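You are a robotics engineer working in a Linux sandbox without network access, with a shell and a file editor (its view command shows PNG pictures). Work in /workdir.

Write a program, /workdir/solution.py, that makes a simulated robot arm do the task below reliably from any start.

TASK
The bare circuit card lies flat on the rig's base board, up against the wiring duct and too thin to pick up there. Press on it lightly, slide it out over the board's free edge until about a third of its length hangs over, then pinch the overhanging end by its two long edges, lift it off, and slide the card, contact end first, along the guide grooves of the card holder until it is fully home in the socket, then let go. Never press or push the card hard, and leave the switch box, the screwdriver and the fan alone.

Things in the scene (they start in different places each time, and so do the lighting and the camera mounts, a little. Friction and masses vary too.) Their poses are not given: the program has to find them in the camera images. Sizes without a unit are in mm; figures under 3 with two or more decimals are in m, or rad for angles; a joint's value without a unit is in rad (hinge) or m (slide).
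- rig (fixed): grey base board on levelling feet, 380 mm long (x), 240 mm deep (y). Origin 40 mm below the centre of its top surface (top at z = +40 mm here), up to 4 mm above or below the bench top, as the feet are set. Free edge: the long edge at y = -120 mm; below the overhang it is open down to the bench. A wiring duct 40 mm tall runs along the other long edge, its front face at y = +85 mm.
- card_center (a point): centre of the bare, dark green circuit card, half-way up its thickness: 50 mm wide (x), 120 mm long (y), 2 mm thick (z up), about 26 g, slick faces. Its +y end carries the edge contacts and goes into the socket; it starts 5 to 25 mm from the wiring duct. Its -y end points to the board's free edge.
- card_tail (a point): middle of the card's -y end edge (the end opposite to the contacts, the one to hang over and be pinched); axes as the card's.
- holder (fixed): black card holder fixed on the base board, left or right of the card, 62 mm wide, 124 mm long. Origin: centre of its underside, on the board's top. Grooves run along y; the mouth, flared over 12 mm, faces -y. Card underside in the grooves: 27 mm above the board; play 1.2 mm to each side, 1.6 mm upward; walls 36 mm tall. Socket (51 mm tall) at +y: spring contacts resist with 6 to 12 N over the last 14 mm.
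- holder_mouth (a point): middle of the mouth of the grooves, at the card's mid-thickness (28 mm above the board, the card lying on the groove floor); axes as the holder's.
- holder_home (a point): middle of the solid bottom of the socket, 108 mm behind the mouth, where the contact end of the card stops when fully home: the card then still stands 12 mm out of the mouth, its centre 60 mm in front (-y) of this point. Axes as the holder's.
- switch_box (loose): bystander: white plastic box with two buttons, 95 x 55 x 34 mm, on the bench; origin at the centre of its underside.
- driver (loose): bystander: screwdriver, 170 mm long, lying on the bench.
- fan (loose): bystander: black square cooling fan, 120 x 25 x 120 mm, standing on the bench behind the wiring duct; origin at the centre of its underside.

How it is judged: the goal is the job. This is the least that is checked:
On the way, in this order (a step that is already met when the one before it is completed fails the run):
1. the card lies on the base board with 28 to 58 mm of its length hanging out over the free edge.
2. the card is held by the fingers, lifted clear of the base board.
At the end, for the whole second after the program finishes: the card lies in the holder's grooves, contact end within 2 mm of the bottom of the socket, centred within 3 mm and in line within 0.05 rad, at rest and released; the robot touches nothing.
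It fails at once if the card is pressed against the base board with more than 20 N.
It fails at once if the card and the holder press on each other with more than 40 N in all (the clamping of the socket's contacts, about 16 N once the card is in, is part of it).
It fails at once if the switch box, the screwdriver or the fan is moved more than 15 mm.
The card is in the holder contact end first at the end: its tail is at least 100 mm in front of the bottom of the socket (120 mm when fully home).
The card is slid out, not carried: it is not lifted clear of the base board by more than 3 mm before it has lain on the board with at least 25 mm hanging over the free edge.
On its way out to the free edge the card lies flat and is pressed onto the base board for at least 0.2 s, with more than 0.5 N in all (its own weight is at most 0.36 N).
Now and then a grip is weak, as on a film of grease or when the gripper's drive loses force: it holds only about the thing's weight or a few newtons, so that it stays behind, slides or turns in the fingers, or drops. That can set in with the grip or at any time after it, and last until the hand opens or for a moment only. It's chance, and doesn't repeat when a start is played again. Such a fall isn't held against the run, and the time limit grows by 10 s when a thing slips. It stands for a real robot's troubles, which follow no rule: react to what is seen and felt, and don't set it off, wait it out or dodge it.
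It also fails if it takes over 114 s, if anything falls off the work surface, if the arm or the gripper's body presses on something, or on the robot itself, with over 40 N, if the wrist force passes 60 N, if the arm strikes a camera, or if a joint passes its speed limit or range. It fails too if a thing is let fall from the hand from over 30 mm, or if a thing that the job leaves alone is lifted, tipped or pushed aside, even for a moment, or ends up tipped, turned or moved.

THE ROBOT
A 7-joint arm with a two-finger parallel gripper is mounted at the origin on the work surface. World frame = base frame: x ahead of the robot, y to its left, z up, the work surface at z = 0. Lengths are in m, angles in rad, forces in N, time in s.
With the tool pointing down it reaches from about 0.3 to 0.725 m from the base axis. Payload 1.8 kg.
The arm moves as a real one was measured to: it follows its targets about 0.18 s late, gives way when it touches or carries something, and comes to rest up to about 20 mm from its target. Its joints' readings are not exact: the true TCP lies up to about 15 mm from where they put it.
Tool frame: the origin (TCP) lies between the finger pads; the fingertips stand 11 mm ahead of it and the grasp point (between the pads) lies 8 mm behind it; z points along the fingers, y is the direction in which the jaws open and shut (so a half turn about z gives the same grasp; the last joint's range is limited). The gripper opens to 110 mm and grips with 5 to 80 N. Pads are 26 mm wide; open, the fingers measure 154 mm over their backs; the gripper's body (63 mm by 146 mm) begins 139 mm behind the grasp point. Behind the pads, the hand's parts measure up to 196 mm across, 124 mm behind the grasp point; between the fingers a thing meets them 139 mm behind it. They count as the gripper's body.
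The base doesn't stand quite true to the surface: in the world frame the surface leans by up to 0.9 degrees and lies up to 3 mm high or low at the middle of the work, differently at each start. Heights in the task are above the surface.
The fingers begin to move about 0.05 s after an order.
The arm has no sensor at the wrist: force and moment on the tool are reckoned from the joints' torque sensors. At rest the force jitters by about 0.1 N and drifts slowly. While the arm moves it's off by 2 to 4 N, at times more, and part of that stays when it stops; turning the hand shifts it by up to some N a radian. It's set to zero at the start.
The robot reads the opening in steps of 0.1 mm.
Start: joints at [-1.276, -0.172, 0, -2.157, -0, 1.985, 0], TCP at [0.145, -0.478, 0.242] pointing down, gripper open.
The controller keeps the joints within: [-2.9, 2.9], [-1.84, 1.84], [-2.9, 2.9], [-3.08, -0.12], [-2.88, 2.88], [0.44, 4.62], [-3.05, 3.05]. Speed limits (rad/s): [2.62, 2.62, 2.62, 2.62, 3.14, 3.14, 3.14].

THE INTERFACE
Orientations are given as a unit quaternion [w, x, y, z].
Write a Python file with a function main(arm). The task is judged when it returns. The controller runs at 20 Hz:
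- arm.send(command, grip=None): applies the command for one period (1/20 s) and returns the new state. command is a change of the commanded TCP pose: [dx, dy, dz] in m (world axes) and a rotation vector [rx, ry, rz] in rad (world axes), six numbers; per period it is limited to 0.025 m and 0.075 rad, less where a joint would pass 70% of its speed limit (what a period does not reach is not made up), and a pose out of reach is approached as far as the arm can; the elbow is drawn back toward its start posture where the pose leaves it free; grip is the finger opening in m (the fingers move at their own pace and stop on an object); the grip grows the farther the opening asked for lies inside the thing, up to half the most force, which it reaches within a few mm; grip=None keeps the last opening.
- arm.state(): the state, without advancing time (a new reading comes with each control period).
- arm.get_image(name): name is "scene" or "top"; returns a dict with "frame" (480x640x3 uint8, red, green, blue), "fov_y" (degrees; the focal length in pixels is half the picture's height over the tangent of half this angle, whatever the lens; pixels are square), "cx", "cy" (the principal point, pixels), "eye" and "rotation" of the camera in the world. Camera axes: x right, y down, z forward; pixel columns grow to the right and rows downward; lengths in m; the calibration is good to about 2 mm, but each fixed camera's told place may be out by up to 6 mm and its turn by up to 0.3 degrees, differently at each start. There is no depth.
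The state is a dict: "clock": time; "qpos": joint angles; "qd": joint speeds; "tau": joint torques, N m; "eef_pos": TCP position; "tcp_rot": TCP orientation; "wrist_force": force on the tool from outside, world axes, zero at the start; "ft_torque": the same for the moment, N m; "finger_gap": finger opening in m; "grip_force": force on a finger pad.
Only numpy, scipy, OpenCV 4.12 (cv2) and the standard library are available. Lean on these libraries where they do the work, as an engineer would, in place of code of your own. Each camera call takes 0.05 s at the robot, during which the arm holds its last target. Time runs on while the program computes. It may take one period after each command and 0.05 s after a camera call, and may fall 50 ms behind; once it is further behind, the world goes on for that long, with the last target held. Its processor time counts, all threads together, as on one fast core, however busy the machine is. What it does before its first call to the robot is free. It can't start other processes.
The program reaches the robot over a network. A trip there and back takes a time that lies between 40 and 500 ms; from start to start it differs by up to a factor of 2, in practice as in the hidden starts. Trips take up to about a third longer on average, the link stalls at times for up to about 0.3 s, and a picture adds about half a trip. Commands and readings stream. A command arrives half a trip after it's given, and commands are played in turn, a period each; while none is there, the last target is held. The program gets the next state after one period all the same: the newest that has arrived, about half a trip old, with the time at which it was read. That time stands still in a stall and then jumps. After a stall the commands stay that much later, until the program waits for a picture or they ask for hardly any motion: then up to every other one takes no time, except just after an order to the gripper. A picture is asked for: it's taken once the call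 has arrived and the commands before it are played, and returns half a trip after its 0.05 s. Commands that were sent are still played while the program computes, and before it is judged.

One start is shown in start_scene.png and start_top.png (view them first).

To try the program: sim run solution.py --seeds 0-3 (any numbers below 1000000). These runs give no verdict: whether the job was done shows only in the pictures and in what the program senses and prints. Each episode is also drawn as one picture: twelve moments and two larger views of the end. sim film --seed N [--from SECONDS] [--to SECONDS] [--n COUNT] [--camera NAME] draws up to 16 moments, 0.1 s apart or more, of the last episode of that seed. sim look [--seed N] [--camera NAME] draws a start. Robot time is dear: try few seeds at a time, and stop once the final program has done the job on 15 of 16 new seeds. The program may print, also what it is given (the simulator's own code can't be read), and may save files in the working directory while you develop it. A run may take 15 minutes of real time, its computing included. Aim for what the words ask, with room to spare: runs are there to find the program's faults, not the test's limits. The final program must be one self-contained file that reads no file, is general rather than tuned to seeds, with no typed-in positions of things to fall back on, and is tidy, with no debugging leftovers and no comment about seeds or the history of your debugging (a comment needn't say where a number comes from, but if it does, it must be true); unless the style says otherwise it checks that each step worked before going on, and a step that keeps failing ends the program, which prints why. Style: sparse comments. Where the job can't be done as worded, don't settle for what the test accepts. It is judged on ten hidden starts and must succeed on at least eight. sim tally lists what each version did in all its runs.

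View /workdir/start_scene.png

View /workdir/start_top.png

```bash
cd /workdir; ls -la; sim --help; sim run --help; sim film --help; sim look --help; nproc; python3 -V
```

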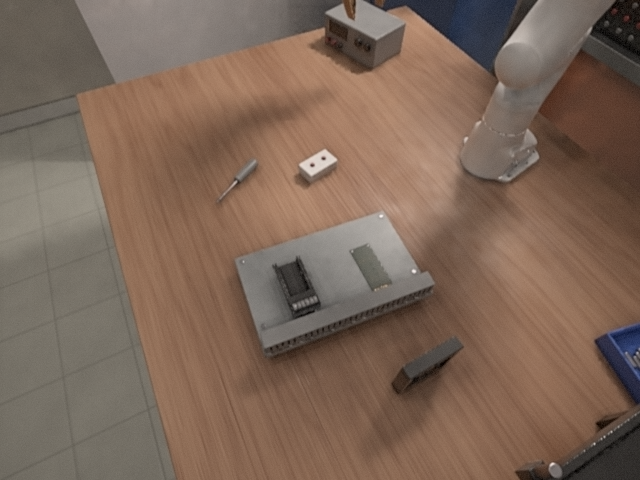

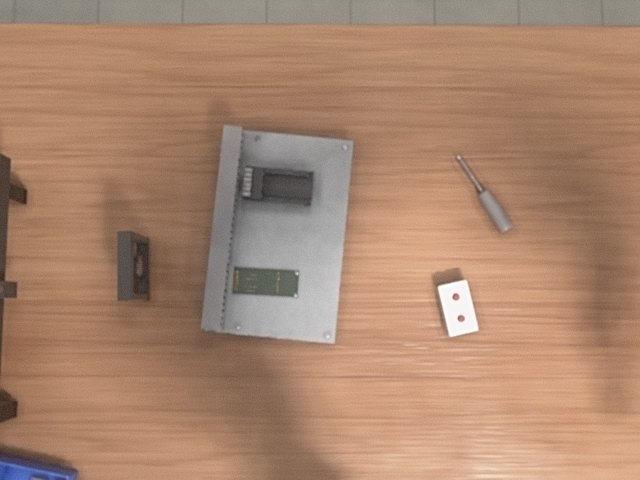

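```text
total 776
drwxr-xr-x  3 agent agent   4096 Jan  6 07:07 .
drwxr-xr-x 23 root  root    4096 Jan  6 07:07 ..
drwxr-xr-x  2 agent agent   4096 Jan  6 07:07 pics
-rw-r--r--  1 agent agent 389973 Jan  1  1970 start_scene.png
-rw-r--r--  1 agent agent 388483 Jan  1  1970 start_top.png
usage: sim [-h] {run,look,film,tally} ...

positional arguments:
  {run,look,film,tally}

options:
  -h, --help            show this help message and exit
usage: sim run [-h] [--seeds SEEDS] [--film] program

positional arguments:
  program

options:
  -h, --help     show this help message and exit
  --seeds SEEDS
  --film
usage: sim film [-h] [--seed SEED] [--from START] [--to STOP] [--n N]
                [--camera CAMERA]

options:
  -h, --help       show this help message and exit
  --seed SEED
  --from START
  --to STOP
  --n N
  --camera CAMERA
usage: sim look [-h] [--seed SEED] [--camera CAMERA]

options:
  -h, --help       show this help message and exit
  --seed SEED
  --camera CAMERA
4
Python 3.13.15
```

```bash
cd /workdir; mkdir -p d; cat > probe.py <<'E'
import numpy as np, pickle, time, os
def main(arm):
    s=arm.state(); print(s)
    out={'s':s,'top':[], 'scene':[]}
    for i in range(3):
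        for n in('top','scene'):
            im=arm.get_image(n); out[n].append(im); print(n,arm.state()['clock'])
    for n in('top','scene'): print({k:v for k,v in out[n][0].items() if k!='frame'})
    k=len([f for f in os.listdir('d') if f.startswith('start')])
    pickle.dump(out,open('d/start_%d.pkl'%int(abs(out['top'][0]['eye'][0])*1e7),'wb'))
E
sim run probe.py --seeds 0-5; ls d pics; sim tally
```

```text
seed 0: ran (3.36 s)
  peaks (forces smoothed over 0.04 s; joint_speed as a share of its limit): {'wrist_N': 0.06, 'joint_speed': 0.0}
  printed:
    {'clock': 0.0, 'qpos': array([-1.27600937e+00, -1.72666589e-01,  1.80345530e-05, -2.16152349e+00,
           -1.13916904e-07,  1.98510728e+00,  1.76689915e-05]), 'qd': array([-0.00089098, -0.00039538, -0.00103875, -0.00026703,  0.00029172,
            0.00100833,  0.0005597 ]), 'tau': array([-6.23059550e-02, -2.69123742e+01, -2.52503136e-01,  2.57037098e+01,
            7.44710204e-01,  2.78267997e+00, -1.09693547e-02]), 'eef_pos': array([ 0.14473553, -0.47664901,  0.24034307]), 'tcp_rot': array([-0.00111531,  0.80328438, -0.59559272, -0.00150698]), 'wrist_force': array([0., 0., 0.]), 'ft_torque': array([-0.00229176, -0.0014824 , -0.00344717]), 'grip_force': 0.0, 'finger_gap': 0.110544}
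    top 0.2583
    scene 0.6
    top 0.95
    scene 1.275
    top 1.625
    scene 1.9667
    {'fov_y': 40.91802598087691, 'cx': 318.6115185509891, 'cy': 245.01471056426928, 'eye': array([0.42435765, 0.07474229, 1.20484409]), 'rotation': array([ 0.04765049, -0.70289671,  0.70836117, -0.04347528])}
    {'fov_y': 64.61768952462153, 'cx': 319.45577354431447, 'cy': 248.87681466462436, 'eye': array([0.78720685, 0.48776813, 0.80200003]), 'rotation': array([-0.07485015,  0.24281052,  0.93091729, -0.26236139])}
seed 1: ran (3.13 s)
  peaks (forces smoothed over 0.04 s; joint_speed as a share of its limit): {'wrist_N': 0.08, 'joint_speed': 0.0}
  printed:
    {'clock': 0.0, 'qpos': array([-1.27599825e+00, -1.72660162e-01,  2.12329877e-06, -2.16153770e+00,
            2.99498471e-06,  1.98513792e+00, -4.83936436e-06]), 'qd': array([-9.32459646e-04, -3.35064976e-05,  7.91926319e-04,  9.55667946e-04,
            7.50540750e-04,  6.71074695e-04,  2.26630879e-04]), 'tau': array([ 3.26361677e-01, -2.70590820e+01,  2.05161425e-01,  2.56758022e+01,
            7.73113412e-01,  2.76799317e+00, -1.11759380e-02]), 'eef_pos': array([ 0.14473552, -0.476653  ,  0.24033584]), 'tcp_rot': array([-0.00111459,  0.80328936, -0.59558602, -0.00150129]), 'wrist_force': array([0., 0., 0.]), 'ft_torque': array([ 0.0034017 , -0.00778294,  0.00230266]), 'grip_force': 0.0, 'finger_gap': 0.110544}
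    top 0.2167
    scene 0.5083
    top 0.825
    scene 1.125
    top 1.4417
    scene 1.7417
    {'fov_y': 40.91802598087691, 'cx': 318.6115185509891, 'cy': 245.01471056426928, 'eye': array([0.42175069, 0.09638109, 1.22502762]), 'rotation': array([ 0.04489503, -0.69854288,  0.71279659, -0.04408288])}
    {'fov_y': 64.61768952462153, 'cx': 319.45577354431447, 'cy': 248.87681466462436, 'eye': array([0.79917005, 0.47365625, 0.75436996]), 'rotation': array([-0.08261151,  0.26180964,  0.92456154, -0.26422907])}
seed 2: ran (3.32 s)
  peaks (forces smoothed over 0.04 s; joint_speed as a share of its limit): {'wrist_N': 0.11, 'joint_speed': 0.0}
  printed:
    {'clock': 0.0, 'qpos': array([-1.27598260e+00, -1.72655246e-01,  9.58380551e-06, -2.16152414e+00,
           -9.45974665e-06,  1.98514599e+00,  2.75160266e-06]), 'qd': array([ 7.65467151e-04,  6.47761728e-04,  4.29489364e-04, -9.15406498e-04,
            6.31118028e-04,  1.47213485e-05, -5.51884956e-05]), 'tau': array([-1.53914426e-01, -2.68781468e+01, -3.65706647e-01,  2.57103214e+01,
            7.40763496e-01,  2.78667330e+00, -1.72355900e-02]), 'eef_pos': array([ 0.14474542, -0.47665828,  0.24034047]), 'tcp_rot': array([-0.0011045 ,  0.80329546, -0.59557781, -0.00149837]), 'wrist_force': array([0., 0., 0.]), 'ft_torque': array([ 0.00085671,  0.0044695 , -0.00243426]), 'grip_force': 0.0, 'finger_gap': 0.110544}
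    top 0.2417
    scene 0.5833
    top 0.9167
    scene 1.2583
    top 1.5833
    scene 1.9083
    {'fov_y': 40.91802598087691, 'cx': 318.6115185509891, 'cy': 245.01471056426928, 'eye': array([0.41472815, 0.09954809, 1.22776061]), 'rotation': array([-0.04270701,  0.71091573, -0.6999294 ,  0.05360758])}
    {'fov_y': 64.61768952462153, 'cx': 319.45577354431447, 'cy': 248.87681466462436, 'eye': array([0.80422964, 0.49244842, 0.78606476]), 'rotation': array([-0.06936277,  0.25394779,  0.92503316, -0.27388499])}
seed 3: ran (2.95 s)
  peaks (forces smoothed over 0.04 s; joint_speed as a share of its limit): {'wrist_N': 0.1, 'joint_speed': 0.0}
  printed:
    {'clock': 0.0, 'qpos': array([-1.27599384e+00, -1.72667009e-01, -2.25480334e-06, -2.16153316e+00,
            1.86043393e-05,  1.98513280e+00,  6.32159755e-06]), 'qd': array([ 1.50499205e-04,  4.92942773e-04, -4.56522272e-05, -7.57774379e-04,
            3.24886318e-04, -4.06674688e-04, -1.13742464e-04]), 'tau': array([-4.07500342e-01, -2.71492315e+01, -6.65518202e-01,  2.56415199e+01,
            7.20124019e-01,  2.76084142e+00, -9.04452349e-03]), 'eef_pos': array([ 0.14473995, -0.47665249,  0.24034094]), 'tcp_rot': array([-0.00111876,  0.8032842 , -0.595593  , -0.0014943 ]), 'wrist_force': array([0., 0., 0.]), 'ft_torque': array([-0.00226398, -0.00314734, -0.00481284]), 'grip_force': 0.0, 'finger_gap': 0.110544}
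    top 0.1917
    scene 0.4667
    top 0.75
    scene 1.025
    top 1.2917
    scene 1.575
    {'fov_y': 40.91802598087691, 'cx': 318.6115185509891, 'cy': 245.01471056426928, 'eye': array([0.41272763, 0.09023231, 1.22505118]), 'rotation': array([-0.04646092,  0.71384062, -0.69777275,  0.03723088])}
    {'fov_y': 64.61768952462153, 'cx': 319.45577354431447, 'cy': 248.87681466462436, 'eye': array([0.79384815, 0.48177983, 0.78594987]), 'rotation': array([-0.06570992,  0.2572158 ,  0.92637611, -0.26711335])}
seed 4: ran (3.71 s)
  peaks (forces smoothed over 0.04 s; joint_speed as a share of its limit): {'wrist_N': 0.08, 'joint_speed': 0.0}
  printed:
    {'clock': 0.0, 'qpos': array([-1.27599516e+00, -1.72662406e-01,  6.28842077e-06, -2.16152189e+00,
            5.41522008e-06,  1.98513047e+00, -1.84724462e-05]), 'qd': array([-0.00067179, -0.00024959, -0.00021627,  0.0006608 ,  0.00061861,
           -0.00032378, -0.00024927]), 'tau': array([ 2.51074206e-01, -2.71520774e+01,  1.08111168e-01,  2.56523931e+01,
            7.60715905e-01,  2.76530998e+00, -1.85612092e-02]), 'eef_pos': array([ 0.14474077, -0.4766559 ,  0.24034375]), 'tcp_rot': array([-0.00111204,  0.80329528, -0.59557805, -0.00149658]), 'wrist_force': array([0., 0., 0.]), 'ft_torque': array([ 0.00893944, -0.00642068,  0.00959994]), 'grip_force': 0.0, 'finger_gap': 0.110544}
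    top 0.2917
    scene 0.7
    top 1.1
    scene 1.5083
    top 1.8917
    scene 2.2917
    {'fov_y': 40.91802598087691, 'cx': 318.6115185509891, 'cy': 245.01471056426928, 'eye': array([0.41843101, 0.08552449, 1.23103013]), 'rotation': array([-0.05099165,  0.70944325, -0.70164317,  0.04227275])}
    {'fov_y': 64.61768952462153, 'cx': 319.45577354431447, 'cy': 248.87681466462436, 'eye': array([0.80999882, 0.51232173, 0.78247816]), 'rotation': array([-0.08421166,  0.27131076,  0.917184  , -0.27941435])}
seed 5: ran (3.82 s)
  peaks (forces smoothed over 0.04 s; joint_speed as a share of its limit): {'wrist_N': 0.08, 'joint_speed': 0.0}
  printed:
    {'clock': 0.0, 'qpos': array([-1.27599264e+00, -1.72663510e-01,  3.31612433e-06, -2.16153929e+00,
            7.56250638e-06,  1.98511314e+00, -2.17687639e-05]), 'qd': array([-0.00042529, -0.00089417,  0.0001929 ,  0.0002341 ,  0.00044341,
           -0.00161147, -0.00036334]), 'tau': array([-9.64601284e-02, -2.67891278e+01, -2.97799764e-01,  2.57229451e+01,
            7.41567674e-01,  2.79525613e+00, -8.78846632e-03]), 'eef_pos': array([ 0.1447374 , -0.47664331,  0.2403346 ]), 'tcp_rot': array([-0.00112305,  0.80329586, -0.59557722, -0.00150935]), 'wrist_force': array([0., 0., 0.]), 'ft_torque': array([-0.00075549,  0.0020222 ,  0.0032416 ]), 'grip_force': 0.0, 'finger_gap': 0.110544}
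    top 0.3083
    scene 0.7083
    top 1.1417
    scene 1.5583
    top 1.9667
    scene 2.3917
    {'fov_y': 40.91802598087691, 'cx': 318.6115185509891, 'cy': 245.01471056426928, 'eye': array([0.41682954, 0.09157037, 1.21361763]), 'rotation': array([ 0.0421455 , -0.70011303,  0.71131518, -0.04578444])}
    {'fov_y': 64.61768952462153, 'cx': 319.45577354431447, 'cy': 248.87681466462436, 'eye': array([0.79354161, 0.47214203, 0.78595084]), 'rotation': array([-0.07352906,  0.22293359,  0.93574186, -0.26321334])}
6 run
d:
start_4127276.pkl
start_4147281.pkl
start_4168295.pkl
start_4184310.pkl
start_4217506.pkl
start_4243576.pkl

pics:
version 1, probe.py: 6 runs, on seeds 0-5; peak wrist force 0 N, highest fall 0 mm, largest shift of a thing to be left alone 0 mm
The program as it stands hasn't run.
```

```bash
cd /workdir; cat > v.py <<'E'
import pickle,glob,cv2,numpy as np
fs=sorted(glob.glob('d/start*'))
for n in('top','scene'):
    ims=[pickle.load(open(f,'rb'))[n][0]['frame'][...,::-1] for f in fs]
    cv2.imwrite('m_%s.png'%n,np.vstack([np.hstack(ims[:3]),np.hstack(ims[3:6])]))
d=pickle.load(open(fs[-1],'rb'))
a=np.mean([i['frame'] for i in d['top']],0).astype(np.uint8)[110:360,180:380,::-1]
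b=np.mean([i['frame'] for i in d['scene']],0).astype(np.uint8)[160:410,220:450,::-1]
cv2.imwrite('z.png',cv2.resize(np.hstack([a,b]),None,fx=4,fy=4,interpolation=cv2.INTER_CUBIC))
print(np.std(d['top'][0]['frame'].astype(float)-d['top'][1]['frame']))
E
python3 v.py
```

View /workdir/m_top.png

View /workdir/m_scene.png

View /workdir/z.png

```text
3.732425170142122
```

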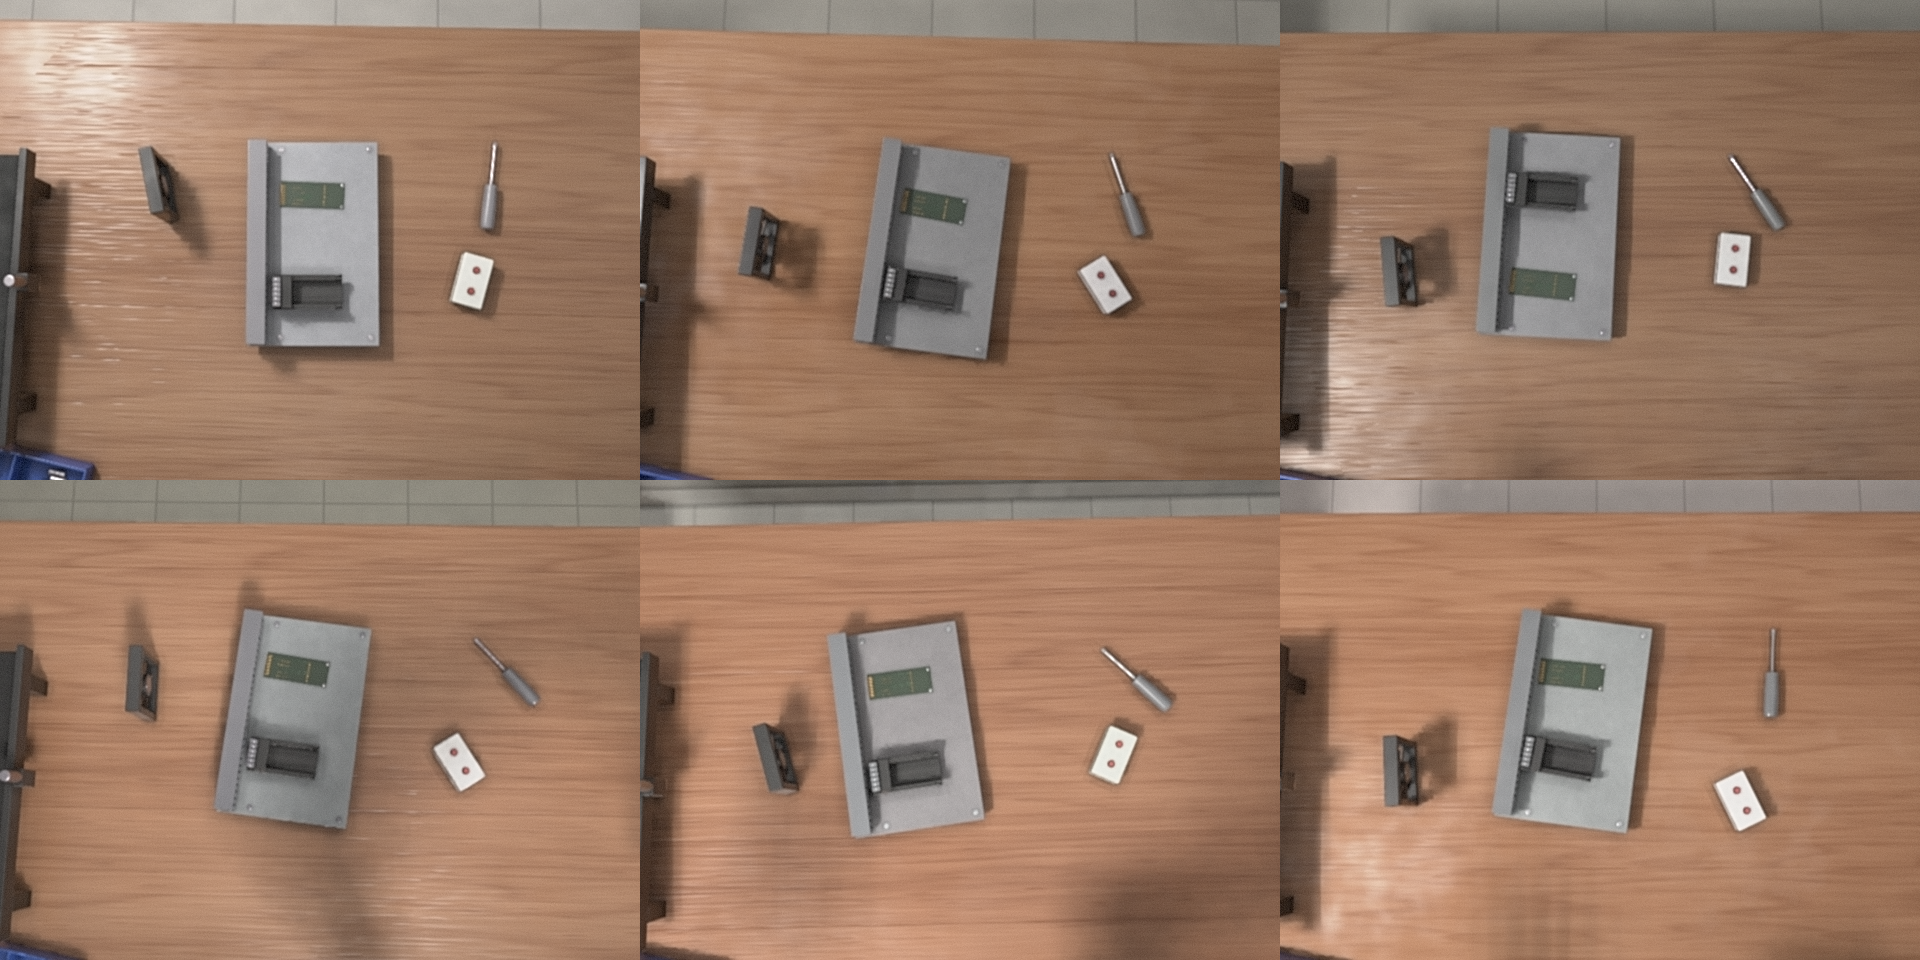

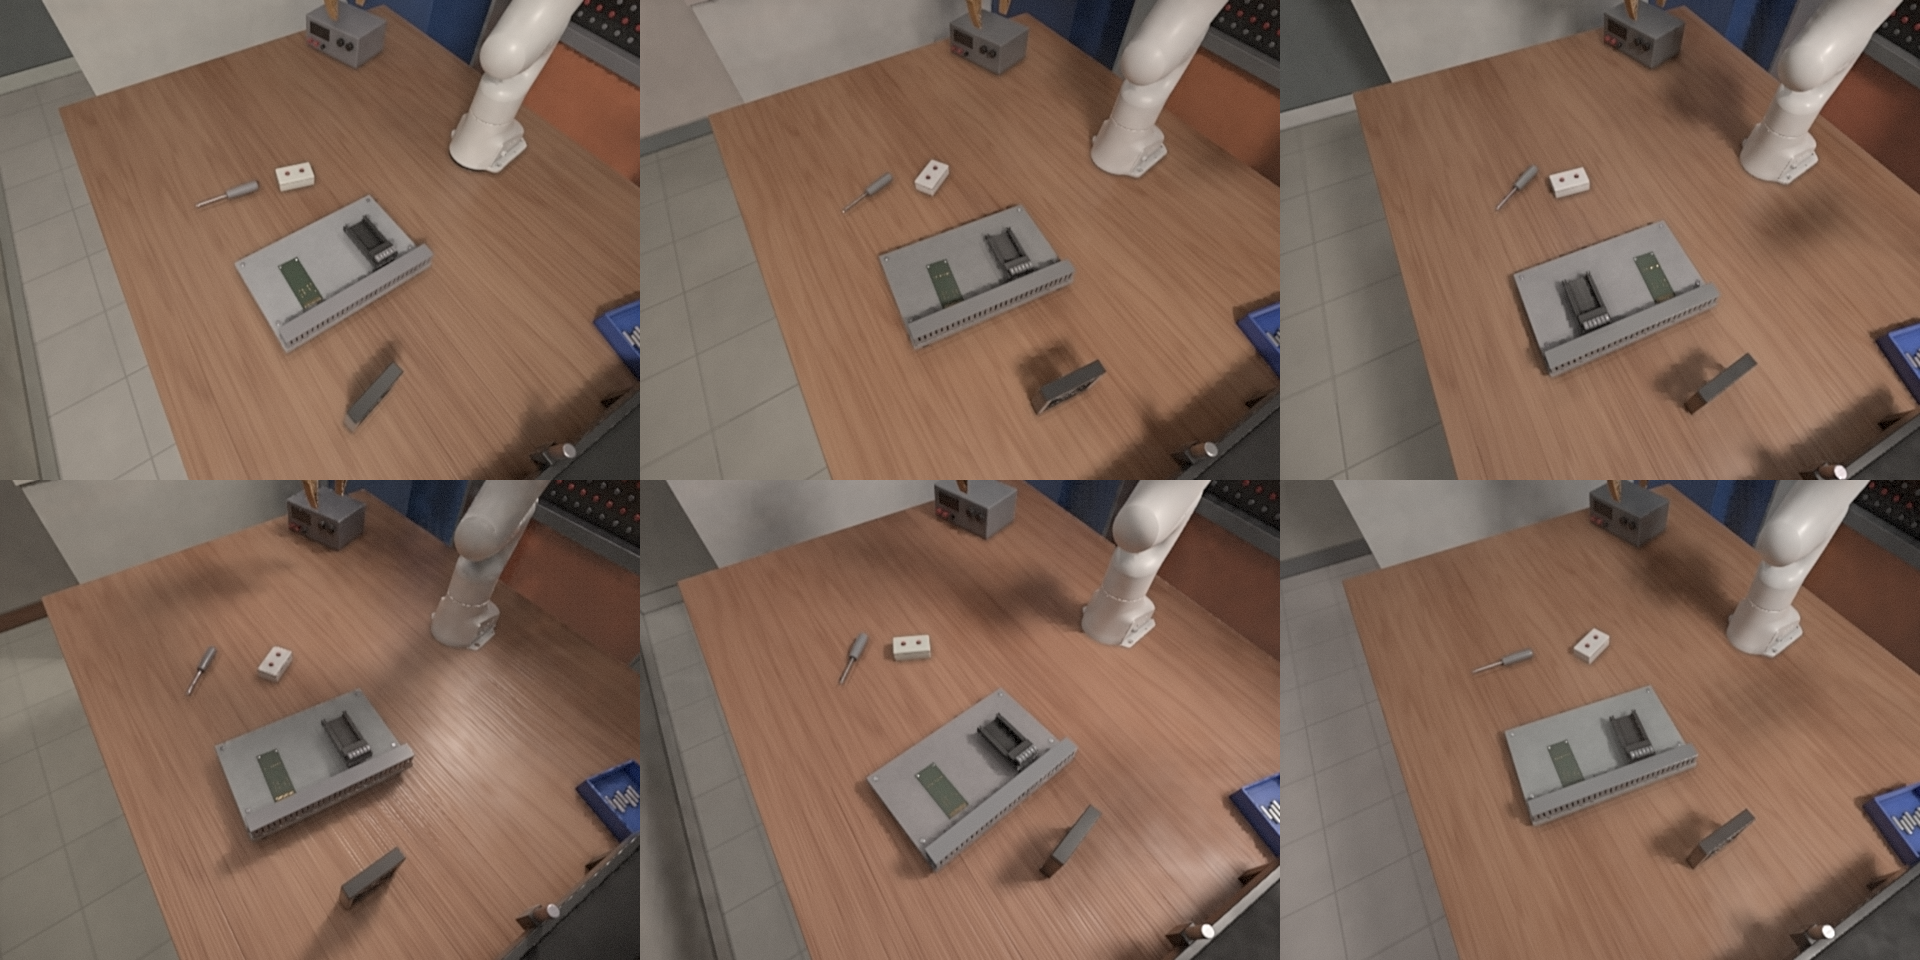

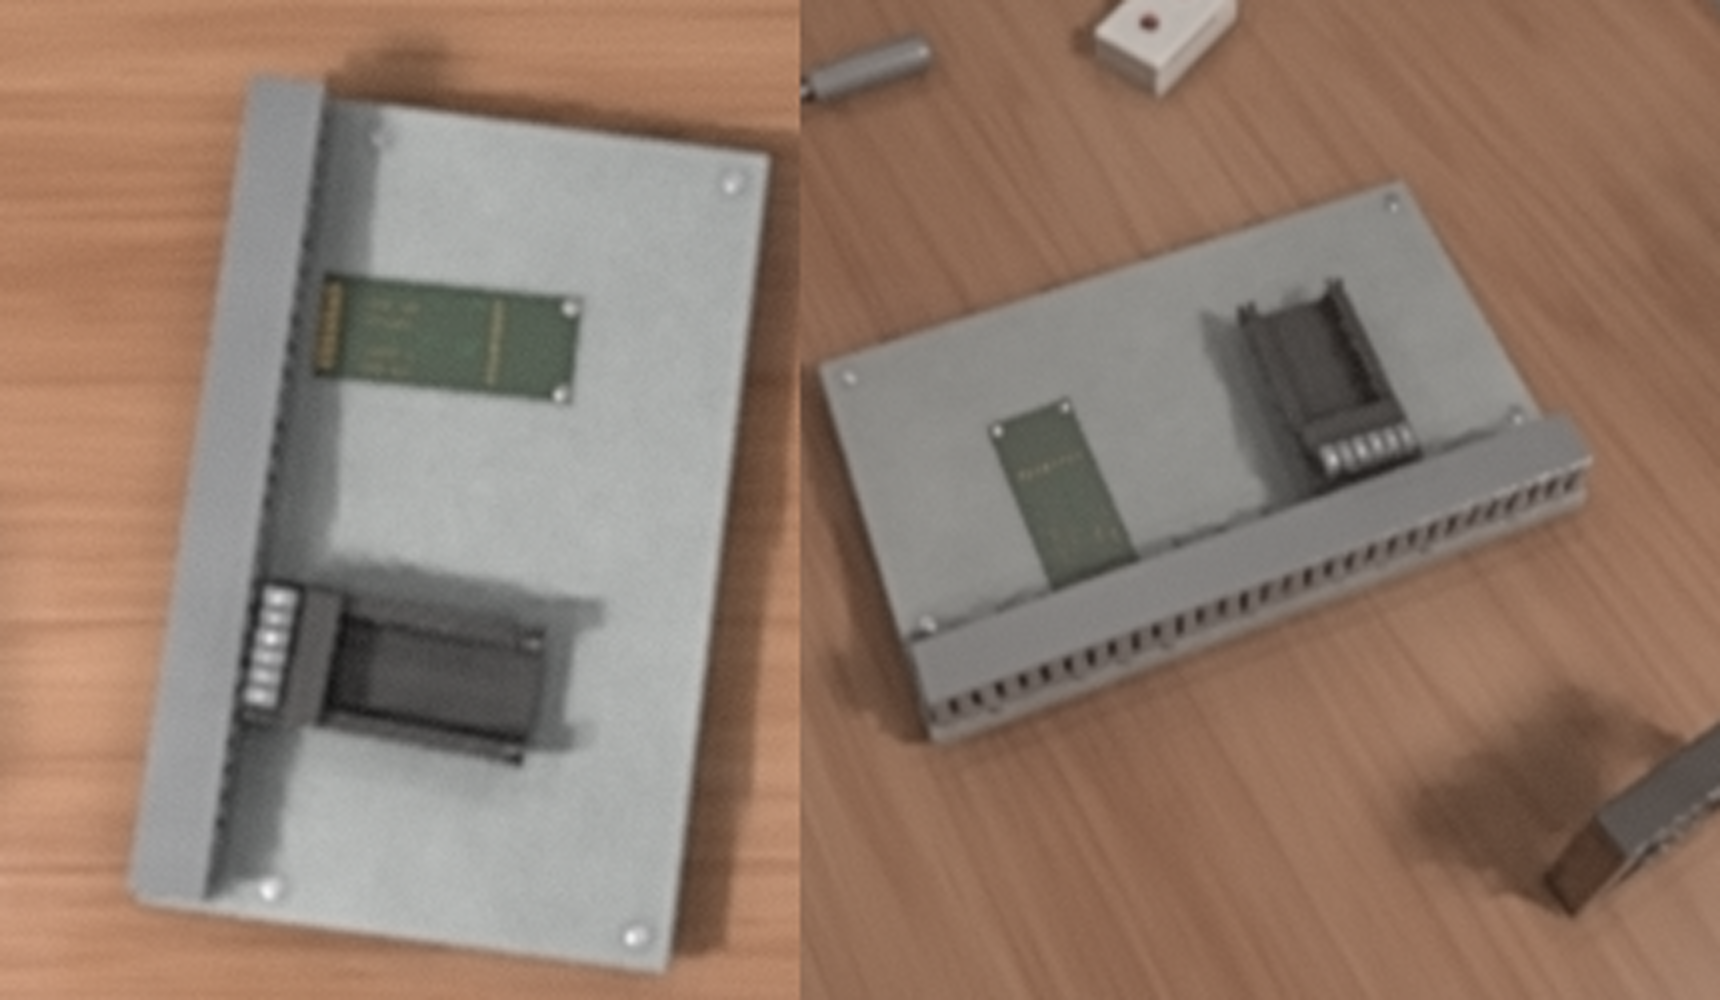

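```bash
cd /workdir; sim look --seed 0 --camera foo; sim look --seed 0; ls pics; cat > v2.py <<'E'
import pickle,glob,cv2,numpy as np
from scipy.ndimage import gaussian_filter1d as g
for f in sorted(glob.glob('d/start*')):
    d=pickle.load(open(f,'rb'))
    a=np.mean([i['frame'] for i in d['top']],0)
    s=(a[...,0]-a[...,2])[:70]
    gr=g(s,1,axis=0,order=1); r=gr.argmax(0); x=np.arange(640)
    y=r+0.5*(gr[r-1,x]-gr[r+1,x])/(gr[r-1,x]-2*gr[r,x]+gr[r+1,x])
    p=np.polyfit((x-320)/320,y,2); print('top',p, np.std(y-np.polyval(p,(x-320)/320)))
    a=np.mean([i['frame'] for i in d['scene']],0)
    s=(a[...,0]-a[...,2])[150:470,:230].T
    gr=g(s,1,axis=0,order=1); r=gr[:-1].argmax(0); x=np.arange(320)
    y=r+0.5*(gr[r-1,x]-gr[r+1,x])/(gr[r-1,x]-2*gr[r,x]+gr[r+1,x])
    p=np.polyfit((x-160)/160,y,2); print('scene',p, np.std(y-np.polyval(p,(x-160)/160)))
E
python3 v2.py
```

```text
picture: /workdir/pics/look_2.png
look_2.png
top [-0.36891297  6.00661928 24.90652595] 0.14357067455223377
scene [3.23305094e-02 5.62950915e+01 1.28736000e+02] 0.07698812614735875
top [-0.15480942  8.61225636 36.92426974] 0.09146476986624393
scene [-4.26135563e-02  5.45962438e+01  1.33857729e+02] 0.07947627561353726
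top [ 5.73060148e-03 -9.50749275e-01  3.16550900e+01] 0.10169080801086097
scene [3.33624931e-02 4.34487463e+01 1.31057286e+02] 0.0722897624863792
top [ 0.10106744  3.19316016 43.61108865] 0.07074173084515036
scene [ 17.69719058  51.33487369 112.54952865] 22.671223231814537
top [ 0.13617576 -6.03360333 40.30791639] 0.07862896592063652
scene [ 40.49442085  38.19983567 104.26037192] 28.814695409590833
top [ 0.13248302 -0.71676655 32.31655641] 0.0989352849625434
scene [-1.22493149e-02  4.97914120e+01  1.26787067e+02] 0.07612965976309641
refused: cameras: scene, top
```

```bash
cd /workdir; cat > vis0.py <<'E'
import numpy as np, cv2
from scipy.spatial.transform import Rotation as Rot
def rot(q): return Rot.from_quat([q[1],q[2],q[3],q[0]]).as_matrix()
class Cam:
    def __init__(s,im):
        s.f=240/np.tan(np.radians(im['fov_y'])/2); s.c=np.array([im['cx'],im['cy']]); s.eye=np.array(im['eye']); s.R=rot(im['rotation'])
    def project(s,P):
        X=(P-s.eye)@s.R; return s.f*X[...,:2]/X[...,2:]+s.c
    def back(s,uv,z):
        d=np.concatenate([(uv-s.c)/s.f,np.ones(uv.shape[:-1]+(1,))],-1)@s.R.T
        return s.eye+d*((z-s.eye[2])/d[...,2:])
def sample(img,uv):
    uv=uv.astype(np.float32); return cv2.remap(img,uv[...,0],uv[...,1],cv2.INTER_CUBIC,borderMode=cv2.BORDER_REPLICATE)
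def Rz(a): return Rot.from_rotvec([0,0,a]).as_matrix()
def coarse(img,cam):
    b=cv2.GaussianBlur(img,(0,0),1); w=(b[...,0]-b[...,2])/(b.sum(2)+10)
    m=(w<0.09).astype(np.uint8); m=cv2.morphologyEx(m,cv2.MORPH_OPEN,np.ones((5,5),np.uint8))
    best=None
    for c in cv2.findContours(m,cv2.RETR_EXTERNAL,cv2.CHAIN_APPROX_NONE)[0]:
        if len(c)<200: continue
        P=cam.back(c[:,0].astype(float),0.04)[:,:2]
        (x,y),(a,b_),t=cv2.minAreaRect(P.astype(np.float32)*1000)
        if a<b_: a,b_,t=b_,a,t+90
        e=abs(a-380)+abs(b_-240)
        if best is None or e<best[0]: best=(e,x/1000,y/1000,np.radians((t+90)%180-90),a,b_)
    return best
E
cat > v3.py <<'E'
import pickle,glob
from vis0 import *
o=[];o2=[]
for f in sorted(glob.glob('d/start*')):
    d=pickle.load(open(f,'rb'))
    a=np.mean([i['frame'] for i in d['top']],0).astype(np.float32); cam=Cam(d['top'][0])
    r=coarse(a,cam); print(np.round(r,3))
    gx,gy=np.meshgrid(np.arange(-210,210,.5),np.arange(140,-140,-.5))
    P=np.stack([gx,gy,0*gx],-1)/1000@Rz(r[3]).T+[r[1],r[2],.04]
    o.append(sample(a,cam.project(P))[...,::-1])
    a=np.mean([i['frame'] for i in d['scene']],0).astype(np.float32); cam=Cam(d['scene'][0])
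    o2.append(sample(a,cam.project(P))[...,::-1])
g=lambda x:255*(np.clip(x,0,255)/255)**.7
cv2.imwrite('z.png',g(np.vstack([np.hstack(o[i:i+2]) for i in (0,2,4)])))
cv2.imwrite('z2.png',g(np.vstack([np.hstack(o2[i:i+2]) for i in (0,2,4)])))
E
python3 v3.py
```

View /workdir/z.png

View /workdir/z2.png

```text
[2.10160e+01 5.62000e-01 1.19000e-01 2.40000e-02 3.91474e+02 2.49542e+02]
[ 1.84390e+01  5.75000e-01  1.29000e-01 -1.15000e-01  3.90341e+02
  2.48099e+02]
[ 1.93950e+01  5.89000e-01  1.75000e-01 -6.80000e-02  3.89199e+02
  2.50196e+02]
[ 2.19260e+01  5.93000e-01  1.48000e-01 -1.26000e-01  3.90689e+02
  2.51237e+02]
[1.42720e+01 5.74000e-01 1.97000e-01 1.23000e-01 3.86523e+02 2.47749e+02]
[ 1.61180e+01  5.88000e-01  1.27000e-01 -1.40000e-01  3.87953e+02
  2.48165e+02]
[ WARN:0@1.319] global loadsave.cpp:1063 imwrite_ Unsupported depth image for selected encoder is fallbacked to CV_8U.
```

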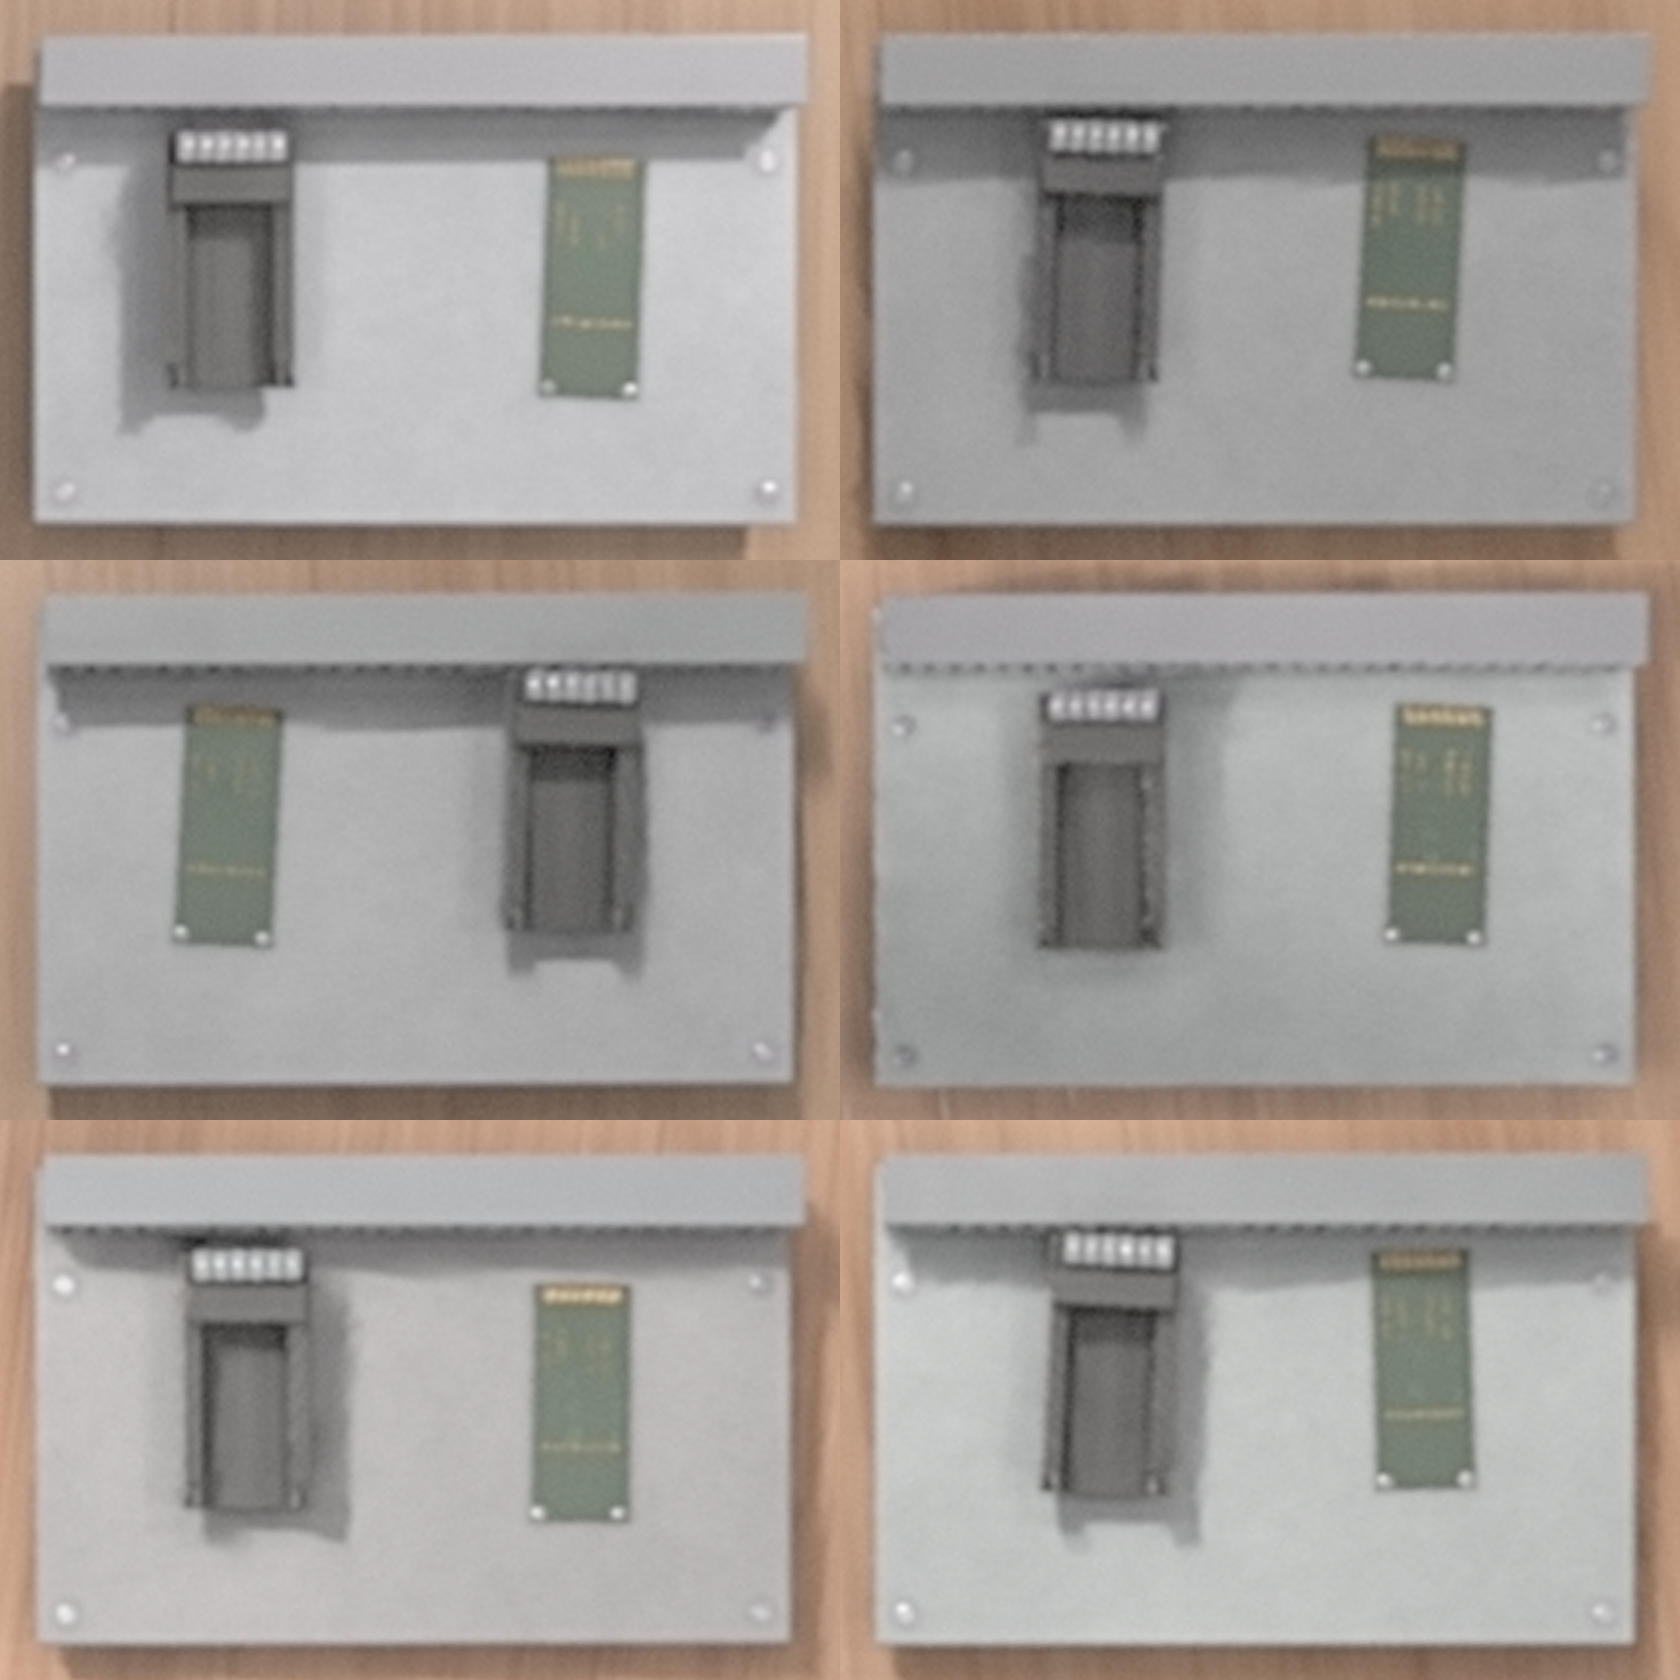

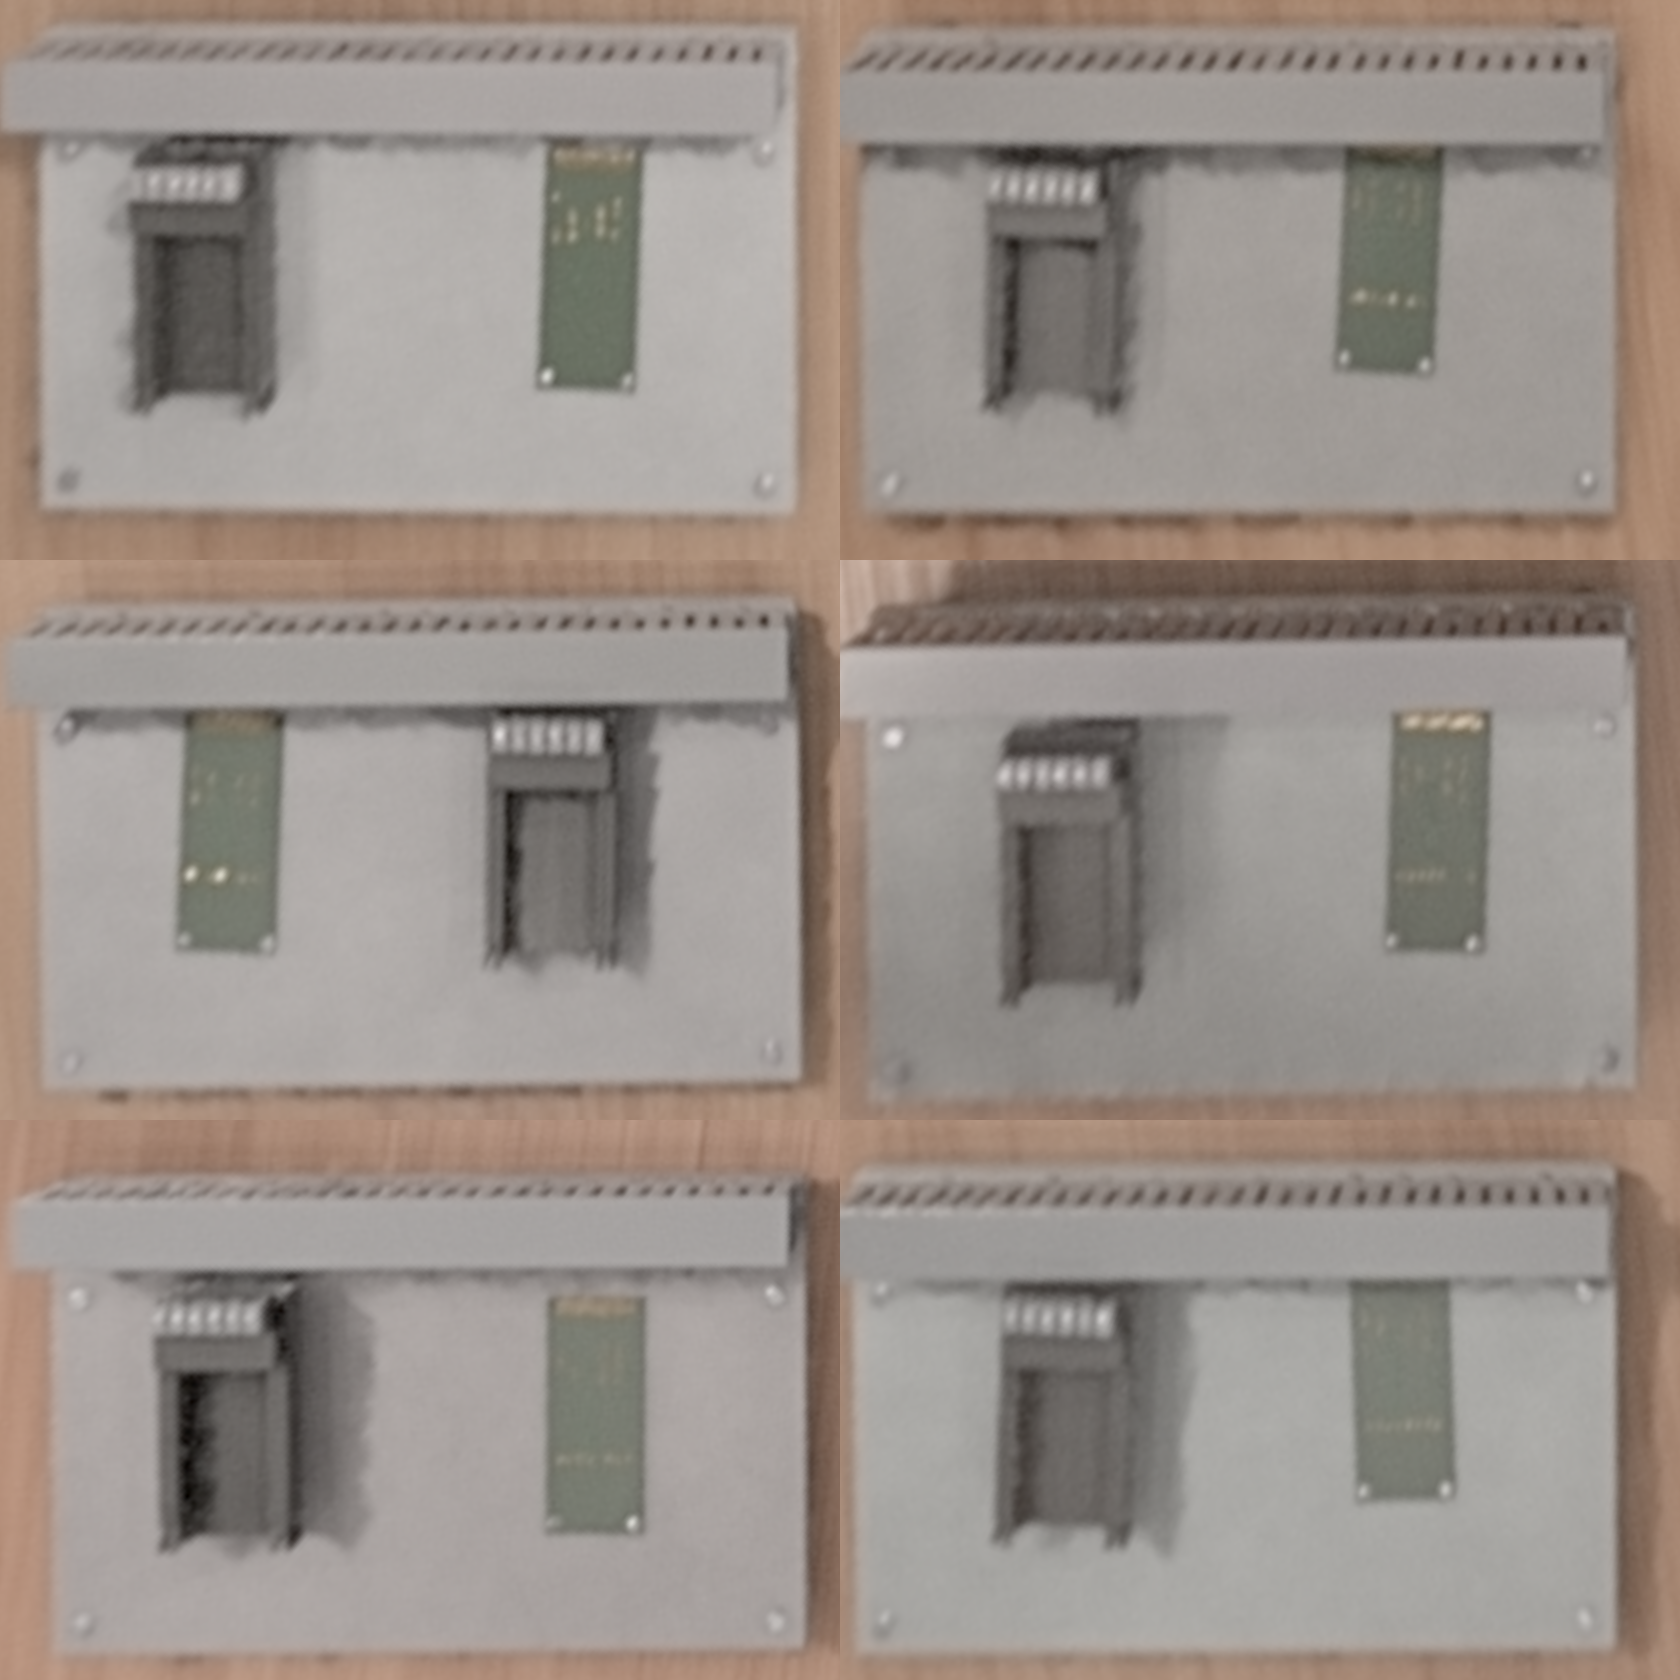

